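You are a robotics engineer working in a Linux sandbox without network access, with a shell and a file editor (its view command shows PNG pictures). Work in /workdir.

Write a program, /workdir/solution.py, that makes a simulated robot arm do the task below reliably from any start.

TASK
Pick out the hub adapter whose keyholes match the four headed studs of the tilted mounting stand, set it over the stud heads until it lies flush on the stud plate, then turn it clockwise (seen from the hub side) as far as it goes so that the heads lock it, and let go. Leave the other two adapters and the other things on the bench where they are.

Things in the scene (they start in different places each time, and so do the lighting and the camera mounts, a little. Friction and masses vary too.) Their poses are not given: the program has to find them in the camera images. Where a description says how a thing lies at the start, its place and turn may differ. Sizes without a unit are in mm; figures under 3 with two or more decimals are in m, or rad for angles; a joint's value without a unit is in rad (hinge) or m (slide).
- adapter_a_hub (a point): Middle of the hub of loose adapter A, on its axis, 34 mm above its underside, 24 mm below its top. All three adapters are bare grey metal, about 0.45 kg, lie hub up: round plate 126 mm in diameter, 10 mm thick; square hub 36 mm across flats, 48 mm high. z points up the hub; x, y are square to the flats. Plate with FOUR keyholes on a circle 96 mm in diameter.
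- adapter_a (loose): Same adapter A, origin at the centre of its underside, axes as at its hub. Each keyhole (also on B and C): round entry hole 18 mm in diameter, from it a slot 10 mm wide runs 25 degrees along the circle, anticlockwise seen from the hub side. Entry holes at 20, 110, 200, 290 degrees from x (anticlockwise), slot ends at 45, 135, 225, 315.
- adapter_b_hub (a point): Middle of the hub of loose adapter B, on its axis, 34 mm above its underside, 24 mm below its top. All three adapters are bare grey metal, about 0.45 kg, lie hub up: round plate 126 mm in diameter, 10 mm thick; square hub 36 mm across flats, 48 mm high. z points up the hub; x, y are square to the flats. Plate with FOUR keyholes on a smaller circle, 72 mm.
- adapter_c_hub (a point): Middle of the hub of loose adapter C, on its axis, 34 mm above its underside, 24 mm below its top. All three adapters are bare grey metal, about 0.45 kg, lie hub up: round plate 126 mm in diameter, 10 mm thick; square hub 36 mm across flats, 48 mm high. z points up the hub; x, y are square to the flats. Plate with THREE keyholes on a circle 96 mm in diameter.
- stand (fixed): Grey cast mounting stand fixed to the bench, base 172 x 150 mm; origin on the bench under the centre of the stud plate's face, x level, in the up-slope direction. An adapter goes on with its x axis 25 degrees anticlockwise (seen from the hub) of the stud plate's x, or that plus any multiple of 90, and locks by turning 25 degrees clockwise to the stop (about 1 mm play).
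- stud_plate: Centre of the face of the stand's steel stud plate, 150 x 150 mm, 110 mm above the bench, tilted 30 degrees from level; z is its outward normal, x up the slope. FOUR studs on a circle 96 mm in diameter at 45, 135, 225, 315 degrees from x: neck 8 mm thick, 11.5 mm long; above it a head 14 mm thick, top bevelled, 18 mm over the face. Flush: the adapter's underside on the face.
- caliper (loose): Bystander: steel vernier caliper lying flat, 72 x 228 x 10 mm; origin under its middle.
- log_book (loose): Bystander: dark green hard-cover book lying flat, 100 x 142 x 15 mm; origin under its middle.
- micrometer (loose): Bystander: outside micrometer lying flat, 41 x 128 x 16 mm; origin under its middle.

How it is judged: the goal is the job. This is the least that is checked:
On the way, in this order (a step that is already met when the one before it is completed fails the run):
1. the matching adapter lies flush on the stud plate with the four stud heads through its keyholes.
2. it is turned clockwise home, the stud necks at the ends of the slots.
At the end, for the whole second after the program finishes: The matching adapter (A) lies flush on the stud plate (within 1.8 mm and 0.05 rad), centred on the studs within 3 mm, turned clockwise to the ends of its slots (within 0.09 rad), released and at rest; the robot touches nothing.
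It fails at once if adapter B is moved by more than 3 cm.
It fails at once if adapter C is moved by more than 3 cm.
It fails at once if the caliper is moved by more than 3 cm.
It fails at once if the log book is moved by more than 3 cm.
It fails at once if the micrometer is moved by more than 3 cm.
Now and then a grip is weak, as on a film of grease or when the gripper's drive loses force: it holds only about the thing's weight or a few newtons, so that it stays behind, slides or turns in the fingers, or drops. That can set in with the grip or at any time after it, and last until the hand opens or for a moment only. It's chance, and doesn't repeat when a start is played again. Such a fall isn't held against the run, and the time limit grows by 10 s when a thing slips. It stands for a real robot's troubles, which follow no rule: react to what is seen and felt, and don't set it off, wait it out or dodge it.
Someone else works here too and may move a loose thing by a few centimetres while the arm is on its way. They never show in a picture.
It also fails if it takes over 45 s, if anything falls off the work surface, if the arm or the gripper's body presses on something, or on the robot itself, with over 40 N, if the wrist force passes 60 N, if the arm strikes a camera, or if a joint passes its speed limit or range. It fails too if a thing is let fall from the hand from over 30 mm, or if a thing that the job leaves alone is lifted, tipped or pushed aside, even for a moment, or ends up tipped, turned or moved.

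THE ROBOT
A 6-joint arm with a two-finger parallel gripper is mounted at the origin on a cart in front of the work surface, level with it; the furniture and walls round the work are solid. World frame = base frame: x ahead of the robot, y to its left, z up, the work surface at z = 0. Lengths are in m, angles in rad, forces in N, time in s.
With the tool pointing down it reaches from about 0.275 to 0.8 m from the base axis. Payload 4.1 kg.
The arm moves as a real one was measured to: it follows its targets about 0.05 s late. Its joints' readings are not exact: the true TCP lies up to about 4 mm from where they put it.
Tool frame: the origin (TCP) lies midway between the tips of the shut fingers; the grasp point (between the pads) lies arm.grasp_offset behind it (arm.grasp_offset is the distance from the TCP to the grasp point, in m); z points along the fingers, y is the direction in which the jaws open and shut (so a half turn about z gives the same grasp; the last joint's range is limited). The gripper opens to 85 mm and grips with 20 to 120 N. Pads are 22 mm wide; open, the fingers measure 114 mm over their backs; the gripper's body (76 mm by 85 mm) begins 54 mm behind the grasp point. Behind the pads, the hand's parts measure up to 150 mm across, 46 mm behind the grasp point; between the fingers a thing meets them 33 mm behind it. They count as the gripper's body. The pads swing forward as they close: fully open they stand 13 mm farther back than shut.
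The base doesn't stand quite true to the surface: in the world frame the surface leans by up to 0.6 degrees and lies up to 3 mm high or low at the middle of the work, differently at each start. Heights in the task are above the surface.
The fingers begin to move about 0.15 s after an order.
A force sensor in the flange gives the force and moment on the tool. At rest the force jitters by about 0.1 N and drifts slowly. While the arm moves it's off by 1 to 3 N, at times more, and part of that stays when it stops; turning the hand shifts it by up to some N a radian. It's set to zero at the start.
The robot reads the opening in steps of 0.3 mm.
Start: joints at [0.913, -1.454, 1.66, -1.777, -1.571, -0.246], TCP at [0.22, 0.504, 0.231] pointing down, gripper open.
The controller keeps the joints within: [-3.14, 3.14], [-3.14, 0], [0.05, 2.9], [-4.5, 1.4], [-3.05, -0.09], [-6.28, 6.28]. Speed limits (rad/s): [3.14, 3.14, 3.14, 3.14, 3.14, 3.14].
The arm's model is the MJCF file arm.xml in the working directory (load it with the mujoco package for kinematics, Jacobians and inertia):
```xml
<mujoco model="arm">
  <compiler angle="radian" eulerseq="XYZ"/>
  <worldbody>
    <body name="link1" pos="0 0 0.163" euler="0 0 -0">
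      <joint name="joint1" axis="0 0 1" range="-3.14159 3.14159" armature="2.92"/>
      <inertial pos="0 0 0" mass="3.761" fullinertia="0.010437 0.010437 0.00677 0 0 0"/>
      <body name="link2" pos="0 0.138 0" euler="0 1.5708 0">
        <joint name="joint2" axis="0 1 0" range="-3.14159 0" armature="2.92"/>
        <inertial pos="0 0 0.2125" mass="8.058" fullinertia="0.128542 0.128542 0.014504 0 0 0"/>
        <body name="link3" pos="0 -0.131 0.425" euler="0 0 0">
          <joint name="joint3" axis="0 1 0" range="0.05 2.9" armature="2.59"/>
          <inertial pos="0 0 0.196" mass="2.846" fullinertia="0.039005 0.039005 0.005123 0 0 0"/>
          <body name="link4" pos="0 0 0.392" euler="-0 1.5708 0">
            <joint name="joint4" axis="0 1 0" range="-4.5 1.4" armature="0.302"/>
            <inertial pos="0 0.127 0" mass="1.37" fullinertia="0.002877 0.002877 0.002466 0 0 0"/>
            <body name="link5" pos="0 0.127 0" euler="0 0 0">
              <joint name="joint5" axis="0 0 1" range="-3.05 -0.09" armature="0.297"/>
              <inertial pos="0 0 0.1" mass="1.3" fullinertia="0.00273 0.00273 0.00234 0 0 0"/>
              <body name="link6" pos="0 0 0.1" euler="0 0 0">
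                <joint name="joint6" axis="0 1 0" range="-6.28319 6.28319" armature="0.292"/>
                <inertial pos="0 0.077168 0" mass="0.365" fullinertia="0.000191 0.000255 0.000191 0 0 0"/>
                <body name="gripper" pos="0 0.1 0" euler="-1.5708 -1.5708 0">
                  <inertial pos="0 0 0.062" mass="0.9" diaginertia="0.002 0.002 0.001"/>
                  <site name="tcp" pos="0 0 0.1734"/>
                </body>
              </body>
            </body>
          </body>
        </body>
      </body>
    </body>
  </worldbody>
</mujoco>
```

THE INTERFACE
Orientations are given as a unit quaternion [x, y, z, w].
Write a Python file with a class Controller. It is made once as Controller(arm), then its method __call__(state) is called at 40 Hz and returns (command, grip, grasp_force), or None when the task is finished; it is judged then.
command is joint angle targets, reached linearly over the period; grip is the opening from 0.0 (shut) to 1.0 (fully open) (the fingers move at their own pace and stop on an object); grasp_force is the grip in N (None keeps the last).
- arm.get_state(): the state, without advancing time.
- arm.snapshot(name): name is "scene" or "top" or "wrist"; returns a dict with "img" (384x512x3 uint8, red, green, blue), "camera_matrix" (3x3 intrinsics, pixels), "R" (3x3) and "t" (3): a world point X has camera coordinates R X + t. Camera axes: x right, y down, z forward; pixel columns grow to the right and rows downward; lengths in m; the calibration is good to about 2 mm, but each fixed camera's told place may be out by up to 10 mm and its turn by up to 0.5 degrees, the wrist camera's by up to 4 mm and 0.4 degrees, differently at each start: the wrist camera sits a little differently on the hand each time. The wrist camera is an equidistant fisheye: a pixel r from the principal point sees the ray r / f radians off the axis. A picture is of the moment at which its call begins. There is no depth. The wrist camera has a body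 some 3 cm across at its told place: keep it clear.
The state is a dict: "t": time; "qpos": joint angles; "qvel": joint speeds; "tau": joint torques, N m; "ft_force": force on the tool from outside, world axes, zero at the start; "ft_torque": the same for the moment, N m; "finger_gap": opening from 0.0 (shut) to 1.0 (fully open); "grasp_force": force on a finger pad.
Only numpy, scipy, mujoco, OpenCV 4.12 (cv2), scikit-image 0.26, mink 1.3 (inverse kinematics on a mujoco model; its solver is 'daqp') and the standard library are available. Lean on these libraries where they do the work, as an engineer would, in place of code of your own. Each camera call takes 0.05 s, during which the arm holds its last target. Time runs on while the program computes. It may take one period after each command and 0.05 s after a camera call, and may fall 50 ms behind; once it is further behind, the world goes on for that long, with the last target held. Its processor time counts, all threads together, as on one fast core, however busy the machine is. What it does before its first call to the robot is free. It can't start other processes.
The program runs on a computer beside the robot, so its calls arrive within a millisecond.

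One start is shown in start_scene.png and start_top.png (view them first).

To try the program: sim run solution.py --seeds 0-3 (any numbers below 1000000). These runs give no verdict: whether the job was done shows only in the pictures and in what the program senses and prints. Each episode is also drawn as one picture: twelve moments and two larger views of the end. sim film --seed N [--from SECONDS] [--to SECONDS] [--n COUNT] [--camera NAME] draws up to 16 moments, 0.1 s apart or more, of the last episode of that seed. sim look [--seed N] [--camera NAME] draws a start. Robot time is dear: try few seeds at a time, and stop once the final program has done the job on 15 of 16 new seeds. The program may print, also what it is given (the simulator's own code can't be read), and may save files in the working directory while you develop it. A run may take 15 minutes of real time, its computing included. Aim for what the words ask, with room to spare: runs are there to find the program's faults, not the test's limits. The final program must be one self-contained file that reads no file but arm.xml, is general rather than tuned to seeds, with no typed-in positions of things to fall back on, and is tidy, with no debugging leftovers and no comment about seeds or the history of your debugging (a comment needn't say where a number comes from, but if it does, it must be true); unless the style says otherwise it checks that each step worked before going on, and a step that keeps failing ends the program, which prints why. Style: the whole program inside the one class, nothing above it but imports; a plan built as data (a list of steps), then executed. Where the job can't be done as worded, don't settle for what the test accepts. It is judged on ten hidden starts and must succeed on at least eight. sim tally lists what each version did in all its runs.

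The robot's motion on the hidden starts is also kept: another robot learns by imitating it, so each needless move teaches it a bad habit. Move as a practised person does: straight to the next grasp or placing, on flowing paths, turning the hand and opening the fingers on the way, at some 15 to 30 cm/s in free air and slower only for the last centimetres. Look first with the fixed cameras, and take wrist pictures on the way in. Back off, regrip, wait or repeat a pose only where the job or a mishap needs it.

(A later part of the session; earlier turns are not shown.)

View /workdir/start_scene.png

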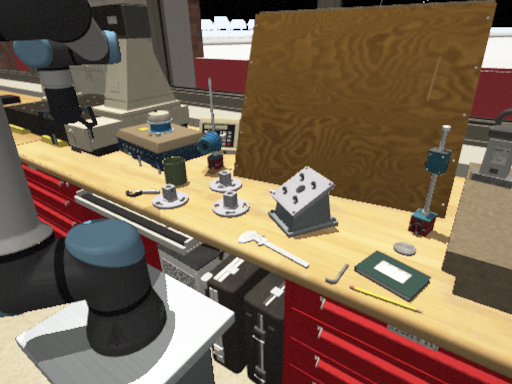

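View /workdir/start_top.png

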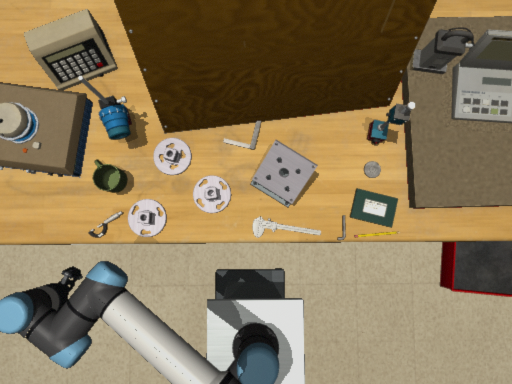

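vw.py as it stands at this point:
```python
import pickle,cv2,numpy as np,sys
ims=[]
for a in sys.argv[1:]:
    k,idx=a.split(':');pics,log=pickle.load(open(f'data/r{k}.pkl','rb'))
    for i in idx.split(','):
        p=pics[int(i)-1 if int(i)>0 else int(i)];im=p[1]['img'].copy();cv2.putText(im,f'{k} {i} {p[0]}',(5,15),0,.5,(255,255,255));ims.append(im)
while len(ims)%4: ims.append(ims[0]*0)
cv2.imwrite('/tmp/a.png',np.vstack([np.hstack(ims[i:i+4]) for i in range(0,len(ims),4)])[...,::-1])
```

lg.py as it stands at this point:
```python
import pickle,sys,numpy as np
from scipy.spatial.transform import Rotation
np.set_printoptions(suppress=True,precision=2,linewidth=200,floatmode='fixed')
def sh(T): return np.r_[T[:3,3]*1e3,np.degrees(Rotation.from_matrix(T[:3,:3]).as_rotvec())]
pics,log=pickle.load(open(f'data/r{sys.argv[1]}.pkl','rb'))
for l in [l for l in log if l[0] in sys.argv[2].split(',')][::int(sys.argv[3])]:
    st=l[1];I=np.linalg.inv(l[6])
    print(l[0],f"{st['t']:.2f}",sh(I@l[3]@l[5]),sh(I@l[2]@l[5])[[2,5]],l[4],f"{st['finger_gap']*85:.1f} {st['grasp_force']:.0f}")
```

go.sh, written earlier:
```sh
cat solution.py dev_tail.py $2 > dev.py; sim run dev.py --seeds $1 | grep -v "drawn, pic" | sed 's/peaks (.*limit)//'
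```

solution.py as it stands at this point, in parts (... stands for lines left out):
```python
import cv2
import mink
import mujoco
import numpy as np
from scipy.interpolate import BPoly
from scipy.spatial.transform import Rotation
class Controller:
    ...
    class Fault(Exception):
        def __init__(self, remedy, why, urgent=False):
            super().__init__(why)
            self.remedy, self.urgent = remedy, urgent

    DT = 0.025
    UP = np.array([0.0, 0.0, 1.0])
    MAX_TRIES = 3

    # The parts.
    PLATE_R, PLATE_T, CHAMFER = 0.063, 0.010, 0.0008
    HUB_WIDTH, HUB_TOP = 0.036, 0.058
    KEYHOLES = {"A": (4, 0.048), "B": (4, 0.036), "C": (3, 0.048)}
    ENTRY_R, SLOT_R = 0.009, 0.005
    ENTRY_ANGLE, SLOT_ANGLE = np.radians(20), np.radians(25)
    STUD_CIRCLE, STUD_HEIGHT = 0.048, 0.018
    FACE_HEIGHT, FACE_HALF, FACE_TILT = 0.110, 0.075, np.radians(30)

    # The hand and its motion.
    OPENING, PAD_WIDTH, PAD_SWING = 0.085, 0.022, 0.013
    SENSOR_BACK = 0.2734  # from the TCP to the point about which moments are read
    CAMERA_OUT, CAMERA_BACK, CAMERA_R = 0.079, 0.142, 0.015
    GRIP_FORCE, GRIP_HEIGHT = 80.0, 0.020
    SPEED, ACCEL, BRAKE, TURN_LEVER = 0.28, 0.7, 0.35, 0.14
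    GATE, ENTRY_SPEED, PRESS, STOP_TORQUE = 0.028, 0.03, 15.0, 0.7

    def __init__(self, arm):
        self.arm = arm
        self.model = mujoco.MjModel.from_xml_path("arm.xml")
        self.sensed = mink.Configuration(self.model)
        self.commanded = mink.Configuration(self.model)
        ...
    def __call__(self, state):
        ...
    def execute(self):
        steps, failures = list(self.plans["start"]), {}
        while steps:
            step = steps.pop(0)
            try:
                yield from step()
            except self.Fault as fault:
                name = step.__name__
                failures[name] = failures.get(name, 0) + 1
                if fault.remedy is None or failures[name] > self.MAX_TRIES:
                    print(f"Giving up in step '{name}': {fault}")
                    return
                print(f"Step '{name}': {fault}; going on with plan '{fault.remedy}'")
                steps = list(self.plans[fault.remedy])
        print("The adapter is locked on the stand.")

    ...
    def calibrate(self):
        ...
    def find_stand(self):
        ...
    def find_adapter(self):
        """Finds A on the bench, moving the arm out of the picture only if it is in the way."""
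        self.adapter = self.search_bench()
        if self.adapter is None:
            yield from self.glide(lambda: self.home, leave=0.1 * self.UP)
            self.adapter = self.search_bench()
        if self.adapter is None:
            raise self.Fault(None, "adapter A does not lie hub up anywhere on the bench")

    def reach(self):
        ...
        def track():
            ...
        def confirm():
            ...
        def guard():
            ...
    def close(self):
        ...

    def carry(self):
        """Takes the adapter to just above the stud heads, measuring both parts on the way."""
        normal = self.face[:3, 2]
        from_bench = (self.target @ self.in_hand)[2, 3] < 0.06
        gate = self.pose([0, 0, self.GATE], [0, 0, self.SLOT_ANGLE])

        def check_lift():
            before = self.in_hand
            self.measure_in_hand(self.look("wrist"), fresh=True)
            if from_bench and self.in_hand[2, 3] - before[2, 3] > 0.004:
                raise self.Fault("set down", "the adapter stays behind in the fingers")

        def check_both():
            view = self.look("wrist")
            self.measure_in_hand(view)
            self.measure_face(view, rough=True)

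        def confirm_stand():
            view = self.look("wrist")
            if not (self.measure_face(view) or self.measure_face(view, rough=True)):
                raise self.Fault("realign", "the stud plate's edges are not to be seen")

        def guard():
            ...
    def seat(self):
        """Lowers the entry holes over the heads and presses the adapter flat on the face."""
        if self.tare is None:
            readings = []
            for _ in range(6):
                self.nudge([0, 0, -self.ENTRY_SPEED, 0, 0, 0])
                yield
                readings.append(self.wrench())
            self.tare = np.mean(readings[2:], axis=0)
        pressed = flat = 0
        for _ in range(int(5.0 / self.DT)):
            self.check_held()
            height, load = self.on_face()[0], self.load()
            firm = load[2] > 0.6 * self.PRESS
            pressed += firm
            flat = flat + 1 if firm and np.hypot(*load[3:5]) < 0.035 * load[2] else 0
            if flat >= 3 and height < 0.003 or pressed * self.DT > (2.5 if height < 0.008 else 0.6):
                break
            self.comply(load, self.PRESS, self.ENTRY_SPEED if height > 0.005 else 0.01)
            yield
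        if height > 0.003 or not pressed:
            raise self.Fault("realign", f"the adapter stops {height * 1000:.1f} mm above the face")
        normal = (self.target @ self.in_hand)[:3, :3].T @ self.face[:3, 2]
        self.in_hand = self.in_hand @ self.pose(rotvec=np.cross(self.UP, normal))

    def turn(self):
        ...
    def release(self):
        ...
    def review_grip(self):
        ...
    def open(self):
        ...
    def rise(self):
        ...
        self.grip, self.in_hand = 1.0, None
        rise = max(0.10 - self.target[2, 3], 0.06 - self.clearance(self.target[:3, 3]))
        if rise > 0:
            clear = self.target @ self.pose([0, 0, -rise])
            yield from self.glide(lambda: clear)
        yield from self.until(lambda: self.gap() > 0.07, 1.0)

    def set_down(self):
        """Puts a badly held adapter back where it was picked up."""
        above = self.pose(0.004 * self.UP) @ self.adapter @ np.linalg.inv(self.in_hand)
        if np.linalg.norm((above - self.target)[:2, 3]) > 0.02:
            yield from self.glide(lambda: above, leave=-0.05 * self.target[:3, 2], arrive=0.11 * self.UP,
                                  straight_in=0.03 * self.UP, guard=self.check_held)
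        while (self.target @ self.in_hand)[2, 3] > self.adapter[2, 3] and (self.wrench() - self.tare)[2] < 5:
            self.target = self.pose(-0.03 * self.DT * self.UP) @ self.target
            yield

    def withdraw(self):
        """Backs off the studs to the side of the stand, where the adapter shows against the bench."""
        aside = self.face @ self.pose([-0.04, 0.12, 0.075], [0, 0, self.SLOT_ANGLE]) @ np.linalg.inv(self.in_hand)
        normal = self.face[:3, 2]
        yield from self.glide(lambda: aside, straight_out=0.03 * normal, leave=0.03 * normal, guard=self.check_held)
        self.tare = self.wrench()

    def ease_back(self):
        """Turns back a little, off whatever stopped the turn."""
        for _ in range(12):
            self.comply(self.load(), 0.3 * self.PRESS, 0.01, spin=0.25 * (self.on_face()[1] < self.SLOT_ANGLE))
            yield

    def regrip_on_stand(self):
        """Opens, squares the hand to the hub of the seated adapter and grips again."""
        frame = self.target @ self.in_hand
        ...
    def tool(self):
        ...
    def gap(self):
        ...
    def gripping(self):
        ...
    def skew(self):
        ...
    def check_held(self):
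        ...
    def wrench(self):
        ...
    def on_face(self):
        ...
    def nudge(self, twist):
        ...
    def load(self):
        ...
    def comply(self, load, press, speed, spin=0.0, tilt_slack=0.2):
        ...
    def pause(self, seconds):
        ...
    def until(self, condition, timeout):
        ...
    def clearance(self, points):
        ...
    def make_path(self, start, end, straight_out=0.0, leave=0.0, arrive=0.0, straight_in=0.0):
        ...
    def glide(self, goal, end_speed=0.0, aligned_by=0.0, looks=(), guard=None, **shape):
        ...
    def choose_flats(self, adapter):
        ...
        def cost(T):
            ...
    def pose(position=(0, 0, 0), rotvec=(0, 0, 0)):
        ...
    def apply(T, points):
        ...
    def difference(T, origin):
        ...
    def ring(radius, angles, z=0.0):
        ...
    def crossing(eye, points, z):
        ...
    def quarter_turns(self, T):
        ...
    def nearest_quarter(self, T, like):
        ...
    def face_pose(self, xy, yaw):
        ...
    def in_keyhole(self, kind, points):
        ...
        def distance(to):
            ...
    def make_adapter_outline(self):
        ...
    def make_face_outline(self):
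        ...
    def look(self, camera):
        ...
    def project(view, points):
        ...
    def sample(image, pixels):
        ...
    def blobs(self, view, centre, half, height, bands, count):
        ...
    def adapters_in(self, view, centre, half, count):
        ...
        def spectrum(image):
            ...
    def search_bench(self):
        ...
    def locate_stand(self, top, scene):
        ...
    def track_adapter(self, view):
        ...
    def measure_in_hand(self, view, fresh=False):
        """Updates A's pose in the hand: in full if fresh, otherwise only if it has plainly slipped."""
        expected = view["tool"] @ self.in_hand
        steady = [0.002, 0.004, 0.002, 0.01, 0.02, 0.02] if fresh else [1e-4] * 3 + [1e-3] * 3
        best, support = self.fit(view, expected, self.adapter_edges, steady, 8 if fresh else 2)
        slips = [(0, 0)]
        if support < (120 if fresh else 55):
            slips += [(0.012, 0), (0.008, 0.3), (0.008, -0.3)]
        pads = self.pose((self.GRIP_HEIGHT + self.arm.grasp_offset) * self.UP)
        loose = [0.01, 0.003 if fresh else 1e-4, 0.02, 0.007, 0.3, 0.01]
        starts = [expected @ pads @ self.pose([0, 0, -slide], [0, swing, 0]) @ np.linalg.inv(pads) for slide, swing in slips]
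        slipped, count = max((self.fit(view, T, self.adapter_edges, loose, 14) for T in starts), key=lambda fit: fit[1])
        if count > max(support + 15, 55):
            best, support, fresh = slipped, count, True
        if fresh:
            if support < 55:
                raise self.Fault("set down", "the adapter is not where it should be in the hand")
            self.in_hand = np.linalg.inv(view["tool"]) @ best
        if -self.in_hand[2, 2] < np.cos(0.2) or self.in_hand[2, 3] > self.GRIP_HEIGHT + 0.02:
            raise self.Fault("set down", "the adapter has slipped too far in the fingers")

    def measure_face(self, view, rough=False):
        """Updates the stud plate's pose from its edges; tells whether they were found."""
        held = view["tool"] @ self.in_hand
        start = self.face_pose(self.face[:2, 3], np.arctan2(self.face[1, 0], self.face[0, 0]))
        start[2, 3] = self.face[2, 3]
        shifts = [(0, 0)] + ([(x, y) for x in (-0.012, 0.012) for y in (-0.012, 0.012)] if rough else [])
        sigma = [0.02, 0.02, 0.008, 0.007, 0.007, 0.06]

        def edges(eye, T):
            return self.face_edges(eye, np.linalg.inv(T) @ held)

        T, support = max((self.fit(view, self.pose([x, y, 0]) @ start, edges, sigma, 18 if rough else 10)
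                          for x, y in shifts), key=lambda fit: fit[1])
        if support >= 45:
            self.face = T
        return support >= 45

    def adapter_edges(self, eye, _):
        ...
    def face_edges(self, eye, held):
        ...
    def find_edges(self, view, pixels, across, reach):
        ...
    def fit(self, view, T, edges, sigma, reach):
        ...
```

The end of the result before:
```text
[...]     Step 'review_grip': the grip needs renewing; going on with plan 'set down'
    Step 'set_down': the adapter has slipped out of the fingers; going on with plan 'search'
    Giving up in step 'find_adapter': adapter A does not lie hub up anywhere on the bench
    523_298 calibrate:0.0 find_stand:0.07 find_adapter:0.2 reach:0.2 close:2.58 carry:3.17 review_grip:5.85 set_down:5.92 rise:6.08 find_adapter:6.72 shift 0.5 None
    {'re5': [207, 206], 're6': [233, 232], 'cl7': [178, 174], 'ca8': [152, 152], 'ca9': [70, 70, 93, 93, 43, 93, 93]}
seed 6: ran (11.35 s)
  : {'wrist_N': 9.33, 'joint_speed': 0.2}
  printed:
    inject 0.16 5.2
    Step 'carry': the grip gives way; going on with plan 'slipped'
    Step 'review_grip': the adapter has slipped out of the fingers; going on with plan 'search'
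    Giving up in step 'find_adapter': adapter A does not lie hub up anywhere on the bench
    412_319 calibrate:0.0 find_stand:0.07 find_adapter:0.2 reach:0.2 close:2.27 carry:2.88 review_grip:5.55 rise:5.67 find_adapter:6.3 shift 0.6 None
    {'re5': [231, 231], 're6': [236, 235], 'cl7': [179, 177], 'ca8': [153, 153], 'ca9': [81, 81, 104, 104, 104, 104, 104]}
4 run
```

```bash
cd /workdir; python vw.py 568_175:10,11,12,14 532_136:11,12,13,15 523_298:10,11,12,13 412_319:10,11,12,13;  python lg.py 547_91 seat 3 | cut -c1-170|tail -22
```

View /tmp/a.png

```text
seat 6.54 [-0.51  0.10 12.02  0.04  0.07 24.98] [10.01 25.00] [ 0.15  0.27 -0.03 -0.07  0.04 -0.01] 35.0 82
seat 6.62 [-0.52  0.11  9.43  0.04  0.07 24.98] [ 7.42 25.00] [ 0.04  0.08 -0.09 -0.02  0.03  0.00] 35.0 82
seat 6.69 [-0.52  0.11  6.86  0.04  0.07 24.98] [ 5.06 25.00] [ 0.14 -0.24  0.48  0.09  0.04  0.00] 35.0 82
seat 6.77 [-0.52  0.10  4.47  0.04  0.07 24.98] [ 3.06 25.00] [ 0.18 -0.40  0.26  0.13  0.05  0.01] 35.0 82
seat 6.84 [-0.60  0.12  2.59  0.05  0.08 24.98] [ 1.95 25.00] [-0.20  0.39 -0.46 -0.09 -0.05  0.01] 35.0 82
seat 6.92 [-0.52  0.11  1.54  0.04  0.07 24.98] [ 0.86 25.00] [-0.09  0.26 -0.08 -0.07 -0.02  0.01] 35.0 82
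seat 6.99 [-0.51  0.11  0.46  0.04  0.07 24.98] [-0.21 25.00] [ 0.43  0.05 -0.17 -0.00  0.13 -0.00] 35.0 82
seat 7.07 [-0.08  0.02 -0.19  0.01  0.01 25.00] [-0.28 25.00] [-2.93  2.68 28.00  1.16  0.12  0.12] 35.0 85
seat 7.14 [ 0.03  0.01 -0.10  0.12  0.02 25.01] [-0.26 25.00] [-0.29  0.26 10.70  0.50  0.05  0.02] 35.0 83
seat 7.22 [ 0.03  0.00 -0.16  0.21  0.04 25.00] [-0.41 25.00] [-0.12  0.79 11.82  0.44  0.08  0.01] 35.0 83
seat 7.29 [ 0.05 -0.00 -0.24  0.27  0.05 25.01] [-0.44 25.00] [-1.39  0.95 15.83  0.72  0.04  0.06] 35.0 84
seat 7.37 [ 0.04  0.01 -0.27  0.36  0.07 25.01] [-0.53 25.00] [-0.85  0.54 13.19  0.60  0.00  0.02] 35.0 84
seat 7.44 [ 0.05 -0.00 -0.35  0.44  0.09 25.01] [-0.58 25.00] [-1.58  1.05 15.70  0.68 -0.03  0.06] 35.0 84
seat 7.52 [ 0.04 -0.00 -0.39  0.54  0.11 25.01] [-0.63 25.00] [-1.04  0.75 13.39  0.54 -0.02  0.04] 35.0 84
seat 7.59 [ 0.05 -0.00 -0.46  0.62  0.13 25.01] [-0.71 25.00] [-1.34  1.11 14.96  0.60 -0.00  0.06] 35.0 84
seat 7.67 [ 0.06 -0.00 -0.50  0.69  0.14 25.01] [-0.73 25.00] [-1.20  0.96 14.69  0.62  0.05  0.06] 35.0 84
seat 7.74 [ 0.06 -0.00 -0.55  0.78  0.16 25.01] [-0.81 25.00] [-0.69  0.91 14.54  0.61  0.14  0.05] 35.0 84
seat 7.82 [ 0.06 -0.00 -0.60  0.86  0.18 25.01] [-0.80 25.00] [-0.87  1.04 15.03  0.60  0.14  0.05] 35.0 84
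seat 7.89 [ 0.05  0.00 -0.64  0.94  0.20 25.00] [-0.90 25.00] [-0.36  0.71 12.95  0.54  0.14  0.05] 35.0 83
seat 7.97 [ 0.07  0.00 -0.70  1.00  0.21 25.01] [-0.91 25.00] [-0.75  1.18 15.66  0.65  0.23  0.05] 35.0 84
seat 8.04 [ 0.06  0.00 -0.73  1.09  0.24 25.01] [-0.99 25.00] [-0.33  0.67 13.53  0.57  0.18  0.04] 35.0 84
seat 8.12 [ 0.08  0.01 -0.78  1.16  0.26 25.01] [-0.99 25.00] [-1.08  2.03 16.86  0.47  0.19  0.05] 35.0 84
```

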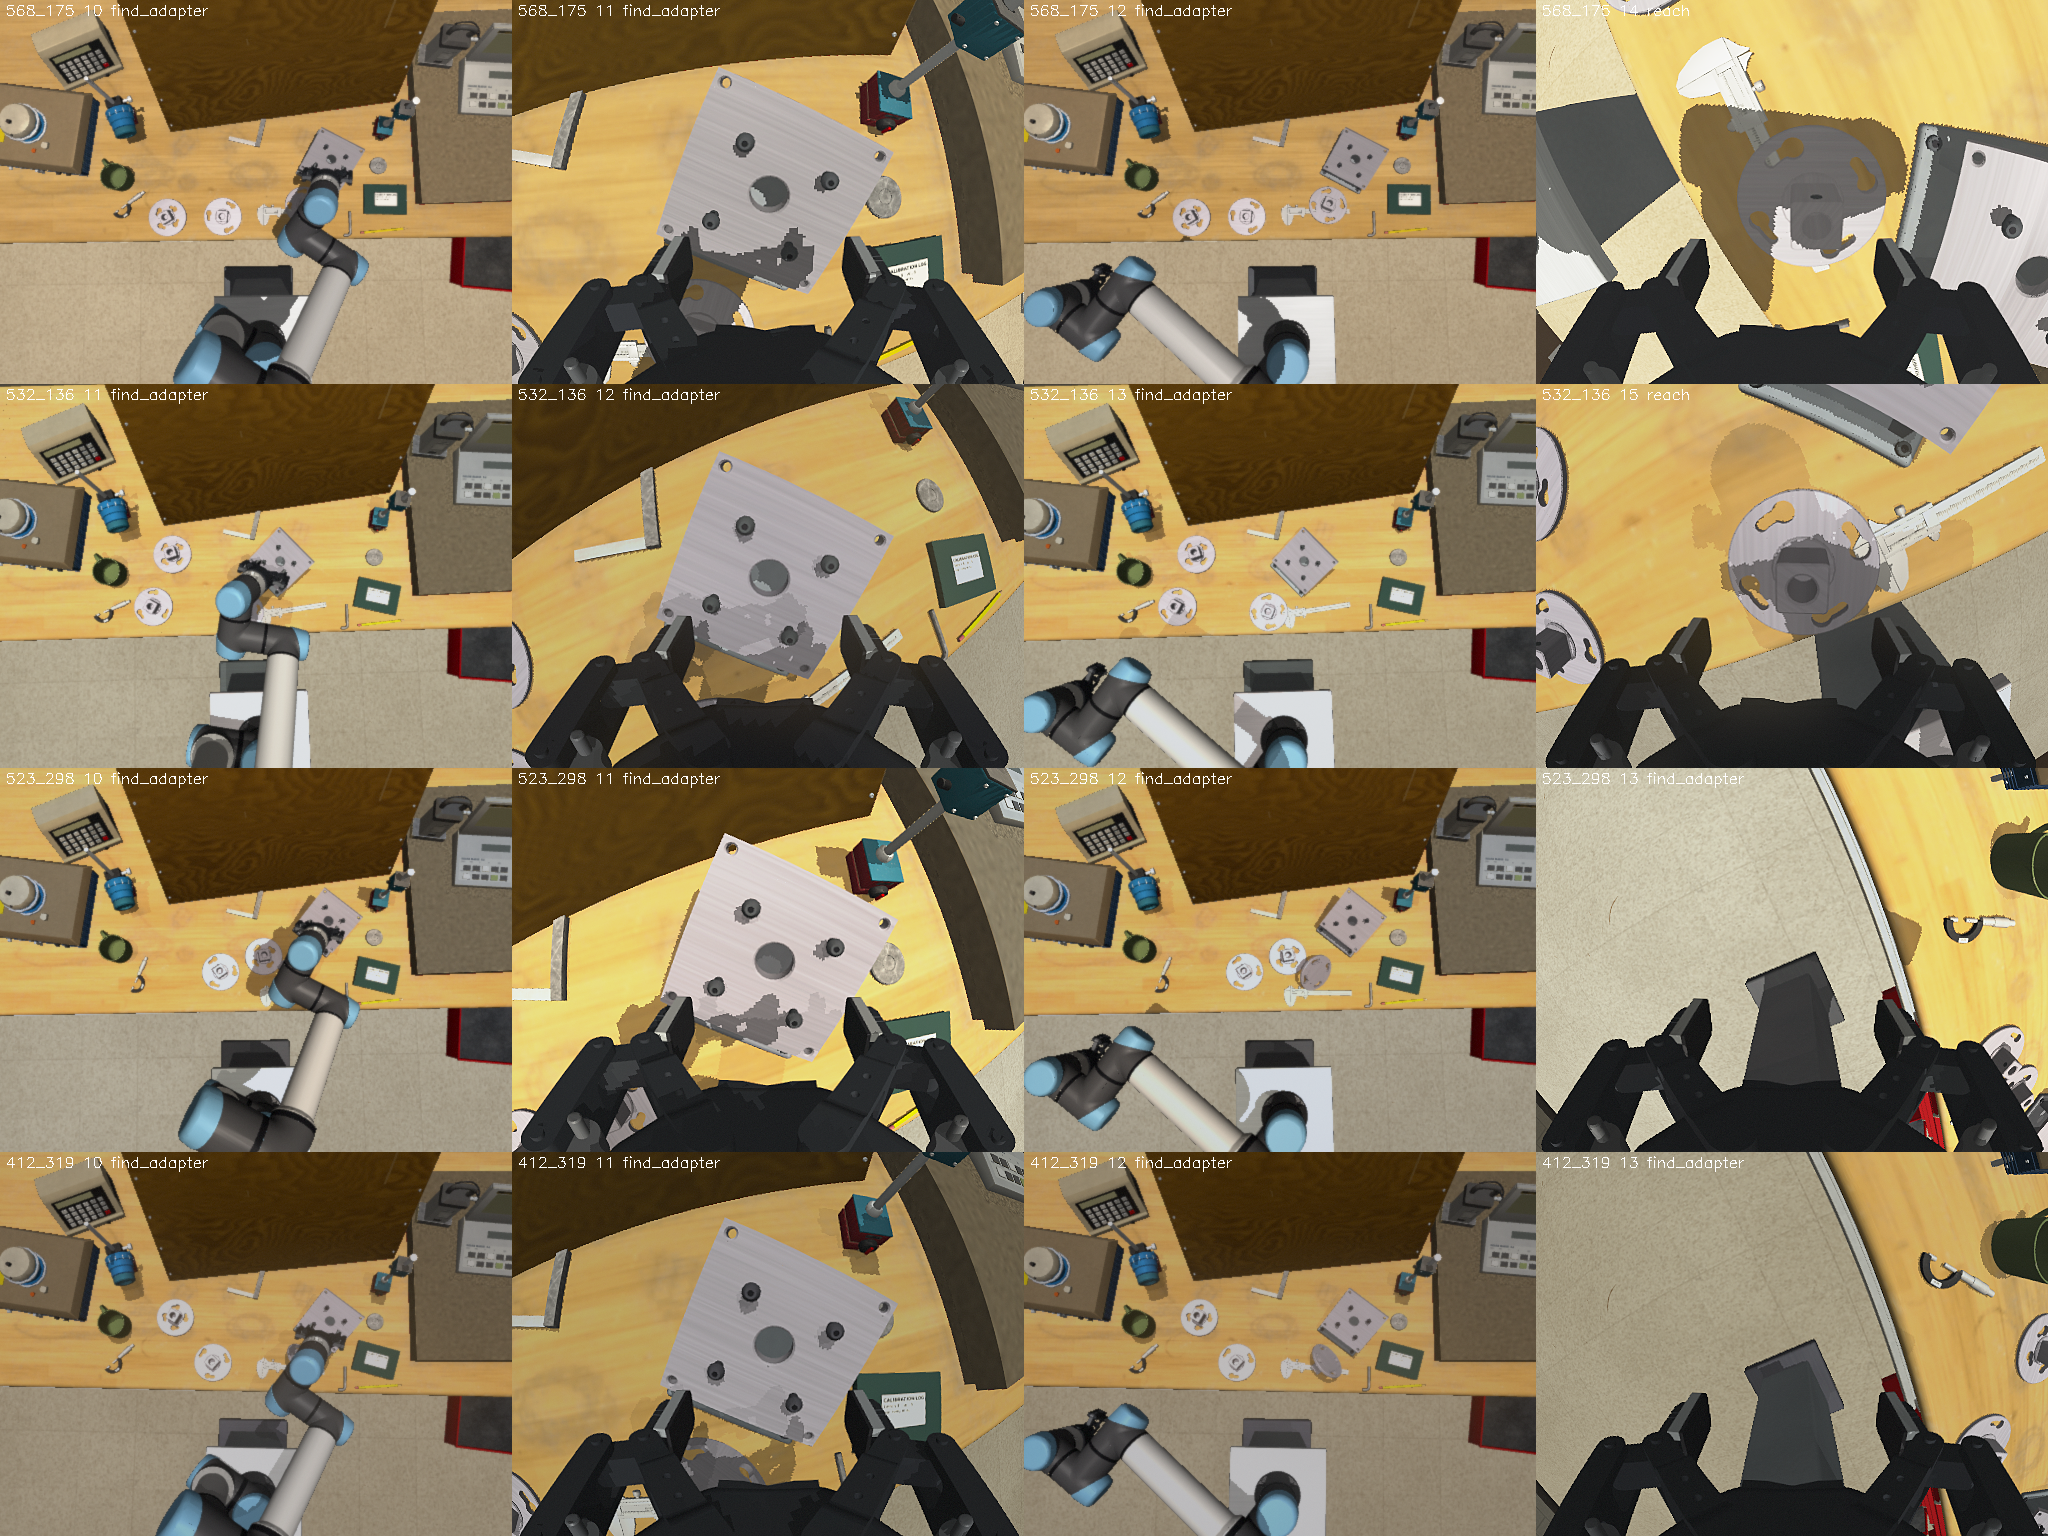

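```bash
cd /workdir; python - <<'E'
s=open('solution.py').read()
def rep(a,b):
    global s
    assert s.count(a)==1,a
    s=s.replace(a,b)
def between(a,b,new):
    global s
    i=s.index(a);j=s.index(b,i);s=s[:i]+new+s[j:]
rep("MAX_TRIES = 3","MAX_RETRIES = 4");rep("self.MAX_TRIES","self.MAX_RETRIES")
rep("0.028, 0.03, 15.0, 0.7","0.026, 0.022, 15.0, 0.7")
rep("< 0.035 * load[2]","< 0.03 * load[2]");rep("flat >= 3 and","flat >= 4 and")
rep("            self.comply(load, self.PRESS, self.ENTRY_SPEED if height > 0.005 else 0.01)\n",
"""            contact_near = height < 0.004 or abs(height - self.STUD_HEIGHT - 0.001) < 0.003
            self.comply(load, self.PRESS, 0.01 if contact_near else self.ENTRY_SPEED)
""")
between("        self.adapter = self.search_bench()\n        if self.adapter is None:\n            yield","    def reach",'''        for share in (0.0, 0.5, 1.0):
            if share:
                way = share * self.difference(self.home, self.target)
                aside = self.pose(rotvec=way[3:]) @ self.target
                aside[:3, 3] = self.target[:3, 3] + way[:3]
                yield from self.glide(lambda: aside, leave=0.05 * self.UP)
            self.adapter = self.search_bench()
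            if self.adapter is not None:
                return
        raise self.Fault(None, "adapter A does not lie hub up anywhere on the bench")

''')
between("        def check_lift():","        def confirm_stand",'''        def check_hand(view, fresh):
            if not self.measure_in_hand(view, fresh):
                raise self.Fault("set down", "the adapter is not where it should be in the hand")
            if -self.in_hand[2, 2] < np.cos(0.2) or self.in_hand[2, 3] > self.GRIP_HEIGHT + 0.015:
                raise self.Fault("set down", "the adapter has slipped too far in the fingers")

        def check_lift():
            before = self.in_hand
            check_hand(self.look("wrist"), fresh=True)
            if from_bench and self.in_hand[2, 3] - before[2, 3] > 0.004:
                raise self.Fault("set down", "the adapter stays behind in the fingers")

        def check_both():
            view = self.look("wrist")
            check_hand(view, fresh=False)
            self.measure_face(view, rough=True)

''')
between("        if fresh:\n            if support < 55","    def measure_face",'''        if fresh and support >= 55:
            self.in_hand = np.linalg.inv(view["tool"]) @ best
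        return support >= 55 or not fresh

''')
rep('''        """Updates A's pose in the hand: in full if fresh, otherwise only if it has plainly slipped."""''','''        """Updates A's pose in the hand if fresh or if it has plainly slipped; False if a fresh pose is not found."""''')
between("    def set_down","    def withdraw",'''    def set_down(self):
        """Puts a badly held adapter back where it was picked up."""
        def measure():
            return self.measure_in_hand(self.look("wrist"), fresh=True)

        def above():
            return self.pose(margin * self.UP) @ self.adapter @ np.linalg.inv(self.in_hand)

        margin = 0.005 if measure() else 0.025
        way = (above() - self.target)[:3, 3]
        if np.hypot(*way[:2]) > 0.02:
            yield from self.glide(above, leave=-0.03 * self.target[:3, 2], arrive=0.11 * self.UP,
                                  straight_in=0.025 * self.UP, looks=[(0.04, measure)], guard=self.check_held)
        elif way[2] < 0:
            yield from self.glide(above, guard=self.check_held)
        while (self.target @ self.in_hand)[2, 3] > self.adapter[2, 3] + 0.001 and (self.wrench() - self.tare)[2] < 5:
            self.check_held()
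            self.target = self.pose(-0.018 * self.DT * self.UP) @ self.target
            yield

''')
open('solution.py','w').write(s)
E
cat > i3.py <<'E'

_D=Controller
class Controller(_D):
    """test only: exercises the remedies"""
    fired=None;bad=True
    def k(s): return int(s.key.split('_')[0])
    def measure_face(s,v,rough=False):
        r=super().measure_face(v,rough)
        if s.k()==478 and not rough and s.bad: s.bad=False;s.face=s.face@s.pose([.006,.006,0])
        return r
    def gripping(s):
        if s.k()==532 and s.step=='carry' and s.bad and s.state['t']>s.t0['carry']+1.0: return False
        if s.step=='open': s.bad=False
        return super().gripping()
    def open(s):
        s.bad=False
        yield from super().open()
    def turn(s):
        if s.k()==547 and s.bad: s.bad=False;raise s.Fault('retighten','test')
        yield from super().turn()
    def inject(s,r):
        if s.key is None: return r
        if s.k()==475 and s.step=='turn' and s.bad and s.on_face()[1]<.3: s.fired=1;return r[0],.49,20
        if s.fired: s.bad=False
        if s.k()==568 and s.step=='seat' and s.bad and s.on_face()[0]<.023:
            s.fired2=getattr(s,'fired2',s.state['t'])
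            if s.state['t']<s.fired2+.1: return r[0],.43,20
        return r
E
bash go.sh 0-4 i3.py; python vw.py 478_241:-1 547_91:-1 475_310:-1 568_175:-1 532_136:-1
```

View /tmp/a.png

```text
seed 0: ran (14.52 s)
  : {'wrist_N': 12.08, 'joint_speed': 0.24}
  printed:
    Step 'seat': the adapter stops 17.3 mm above the face; going on with plan 'realign'
    The adapter is locked on the stand.
    478_241 calibrate:0.0 find_stand:0.07 find_adapter:0.2 reach:0.2 close:2.6 carry:3.2 seat:5.65 withdraw:6.67 carry:7.83 seat:9.07 turn:10.72 release:12.18 shift 0.6 [-0.13  0.07 20.24]
    {'re5': [222, 221], 're6': [230, 231], 'cl7': [181, 181], 'ca8': [153, 153], 'ca9': [56, 56, 105, 105, 105, 105, 76], 'ca10': [95], 'ca11': [81, 82, 82, 82, 82], 'ca12': [75, 75, 104, 94, 104, 52, 104], 'ca13': [91]}
    seat end [ 0.03  0.22 -0.35  0.06 -0.2  25.01] peak [ 3.08  0.83 14.79  0.23  0.61  0.03]
    turn end [-0.32  0.2  -0.28  0.08  0.01 -0.69] peak [ 3.09  3.4  14.69  0.62  0.4   0.58]
seed 1: ran (12.92 s)
  : {'wrist_N': 17.04, 'joint_speed': 0.23}
  printed:
    Step 'turn': test; going on with plan 'retighten'
    The adapter is locked on the stand.
    547_91 calibrate:0.0 find_stand:0.07 find_adapter:0.2 reach:0.2 close:3.12 carry:3.73 seat:5.9 turn:8.0 regrip_on_stand:8.0 seat:8.62 turn:8.8 release:10.57 shift -3.1 [-0.08 -0.1  20.29]
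    {'re5': [191, 191], 're6': [230, 230], 'cl7': [176, 176], 'ca8': [156, 156], 'ca9': [89, 93, 56, 56, 8, 57, 39], 'ca10': [88]}
    seat end [ 0.3   0.07 -0.14 -0.06 -0.06 25.02] peak [ 3.71  5.63 32.68  0.64  0.28  0.28]
    turn end [ 3.26  0.98 -0.23 -0.12 -0.26 -0.98] peak [ 8.77  8.28 19.15  0.57  0.52  0.68]
seed 2: ran (17.87 s)
  : {'wrist_N': 16.13, 'joint_speed': 0.27}; upsets: ['adapter_a was moved 19 mm at 1.4 s']
  printed:
    Step 'turn': the hub turns in the fingers; going on with plan 'retighten'
    Step 'turn': the turn sticks 6 degrees short of the stop; going on with plan 'reseat'
    Step 'turn': the turn sticks 3 degrees short of the stop; going on with plan 'reseat'
    The adapter is locked on the stand.
    475_310 calibrate:0.0 find_stand:0.07 find_adapter:0.2 reach:0.2 close:2.6 carry:3.2 seat:6.03 turn:8.0 regrip_on_stand:8.6 seat:9.65 turn:9.85 ease_back:12.35 seat:12.65 turn:12.8 ease_back:14.62 seat:14.93 turn:15.07 release:15.53 shift 0.0 [-0.88  0.11 19.67]
    {'re5': [233, 238], 're6': [238, 237], 'cl7': [178, 174], 'ca8': [156, 156], 'ca9': [74, 73, 104, 104, 104, 104, 45], 'ca10': [84]}
    seat end [-0.66  0.61  0.58  0.03 -0.05  6.16] peak [ 5.56  1.36 25.99  0.41  0.63  0.06]
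    turn end [-0.65  0.97  0.57  0.06 -0.08  1.33] peak [ 9.24  5.89 18.61  0.39  0.74  1.56]
seed 3: ran (17.75 s)
  : {'wrist_N': 12.48, 'joint_speed': 0.37}; upsets: ['adapter_a was moved 25 mm at 1.5 s']
  printed:
    Step 'seat': the adapter stops 17.3 mm above the face; going on with plan 'realign'
    Step 'carry': the stud plate's edges are not to be seen; going on with plan 'realign'
    The adapter is locked on the stand.
    568_175 calibrate:0.0 find_stand:0.07 find_adapter:0.2 reach:0.2 close:3.25 carry:3.85 seat:6.42 withdraw:7.6 carry:8.75 withdraw:9.8 carry:10.95 seat:12.2 turn:13.82 release:15.38 shift -0.4 [-1.51 -1.04 34.12]
    {'re5': [263, 263], 're6': [247, 245], 'cl7': [181, 178], 'ca8': [154, 151], 'ca9': [72, 74, 90, 90, 90, 90, 90], 'ca10': [91], 'ca11': [66, 93, 93, 93, 93], 'ca12': [70, 70, 75, 74, 81, 75, 74], 'ca13': [29, 29, 20, 20, 29, 26], 'ca14': [95, 96, 96, 94, 95], 'ca15': [78, 79, 72, 73, 20, 75, 72], 'ca16': [45]}
    seat end [-0.17 -0.01 -1.25 -0.19 -0.01 25.  ] peak [ 7.81  3.52 18.63  0.74  0.68  0.11]
    turn end [-0.81 -0.16 -1.21 -0.01  0.09 -1.  ] peak [ 4.87  3.53 14.73  0.54  0.3   0.66]
seed 4: ran (13.95 s)
  : {'wrist_N': 8.69, 'joint_speed': 0.4}
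  printed:
    Step 'carry': the grip gives way; going on with plan 'slipped'
    Step 'carry': the grip gives way; going on with plan 'slipped'
    Step 'carry': the grip gives way; going on with plan 'slipped'
    Step 'carry': the grip gives way; going on with plan 'slipped'
    Giving up in step 'carry': the grip gives way
    532_136 calibrate:0.0 find_stand:0.07 find_adapter:0.2 reach:0.2 close:2.98 carry:3.58 review_grip:4.78 carry:4.78 review_grip:5.85 carry:7.0 review_grip:8.1 carry:9.25 review_grip:10.35 carry:11.5 shift -0.4 [-0.2  -0.08 20.45]
    {'re5': [207, 207], 're6': [230, 231], 'cl7': [175, 175], 'ca8': [152, 152], 'ca9': [88, 90, 90, 91, 90], 'ca10': [69, 72, 105, 80, 39, 105, 105], 'ca11': [94], 'ca12': [65, 68, 68, 67, 67], 'ca13': [72, 73, 100, 100, 100, 100, 100], 'ca14': [91], 'ca15': [68, 68, 68, 68, 67], 'ca16': [73, 73, 100, 100, 100, 100, 100], 'ca17': [91], 'ca18': [69, 69, 69, 69, 69], 'ca19': [75, 75, 100, 100, 100, 100, 100], 'ca20': [91]}
5 run
```

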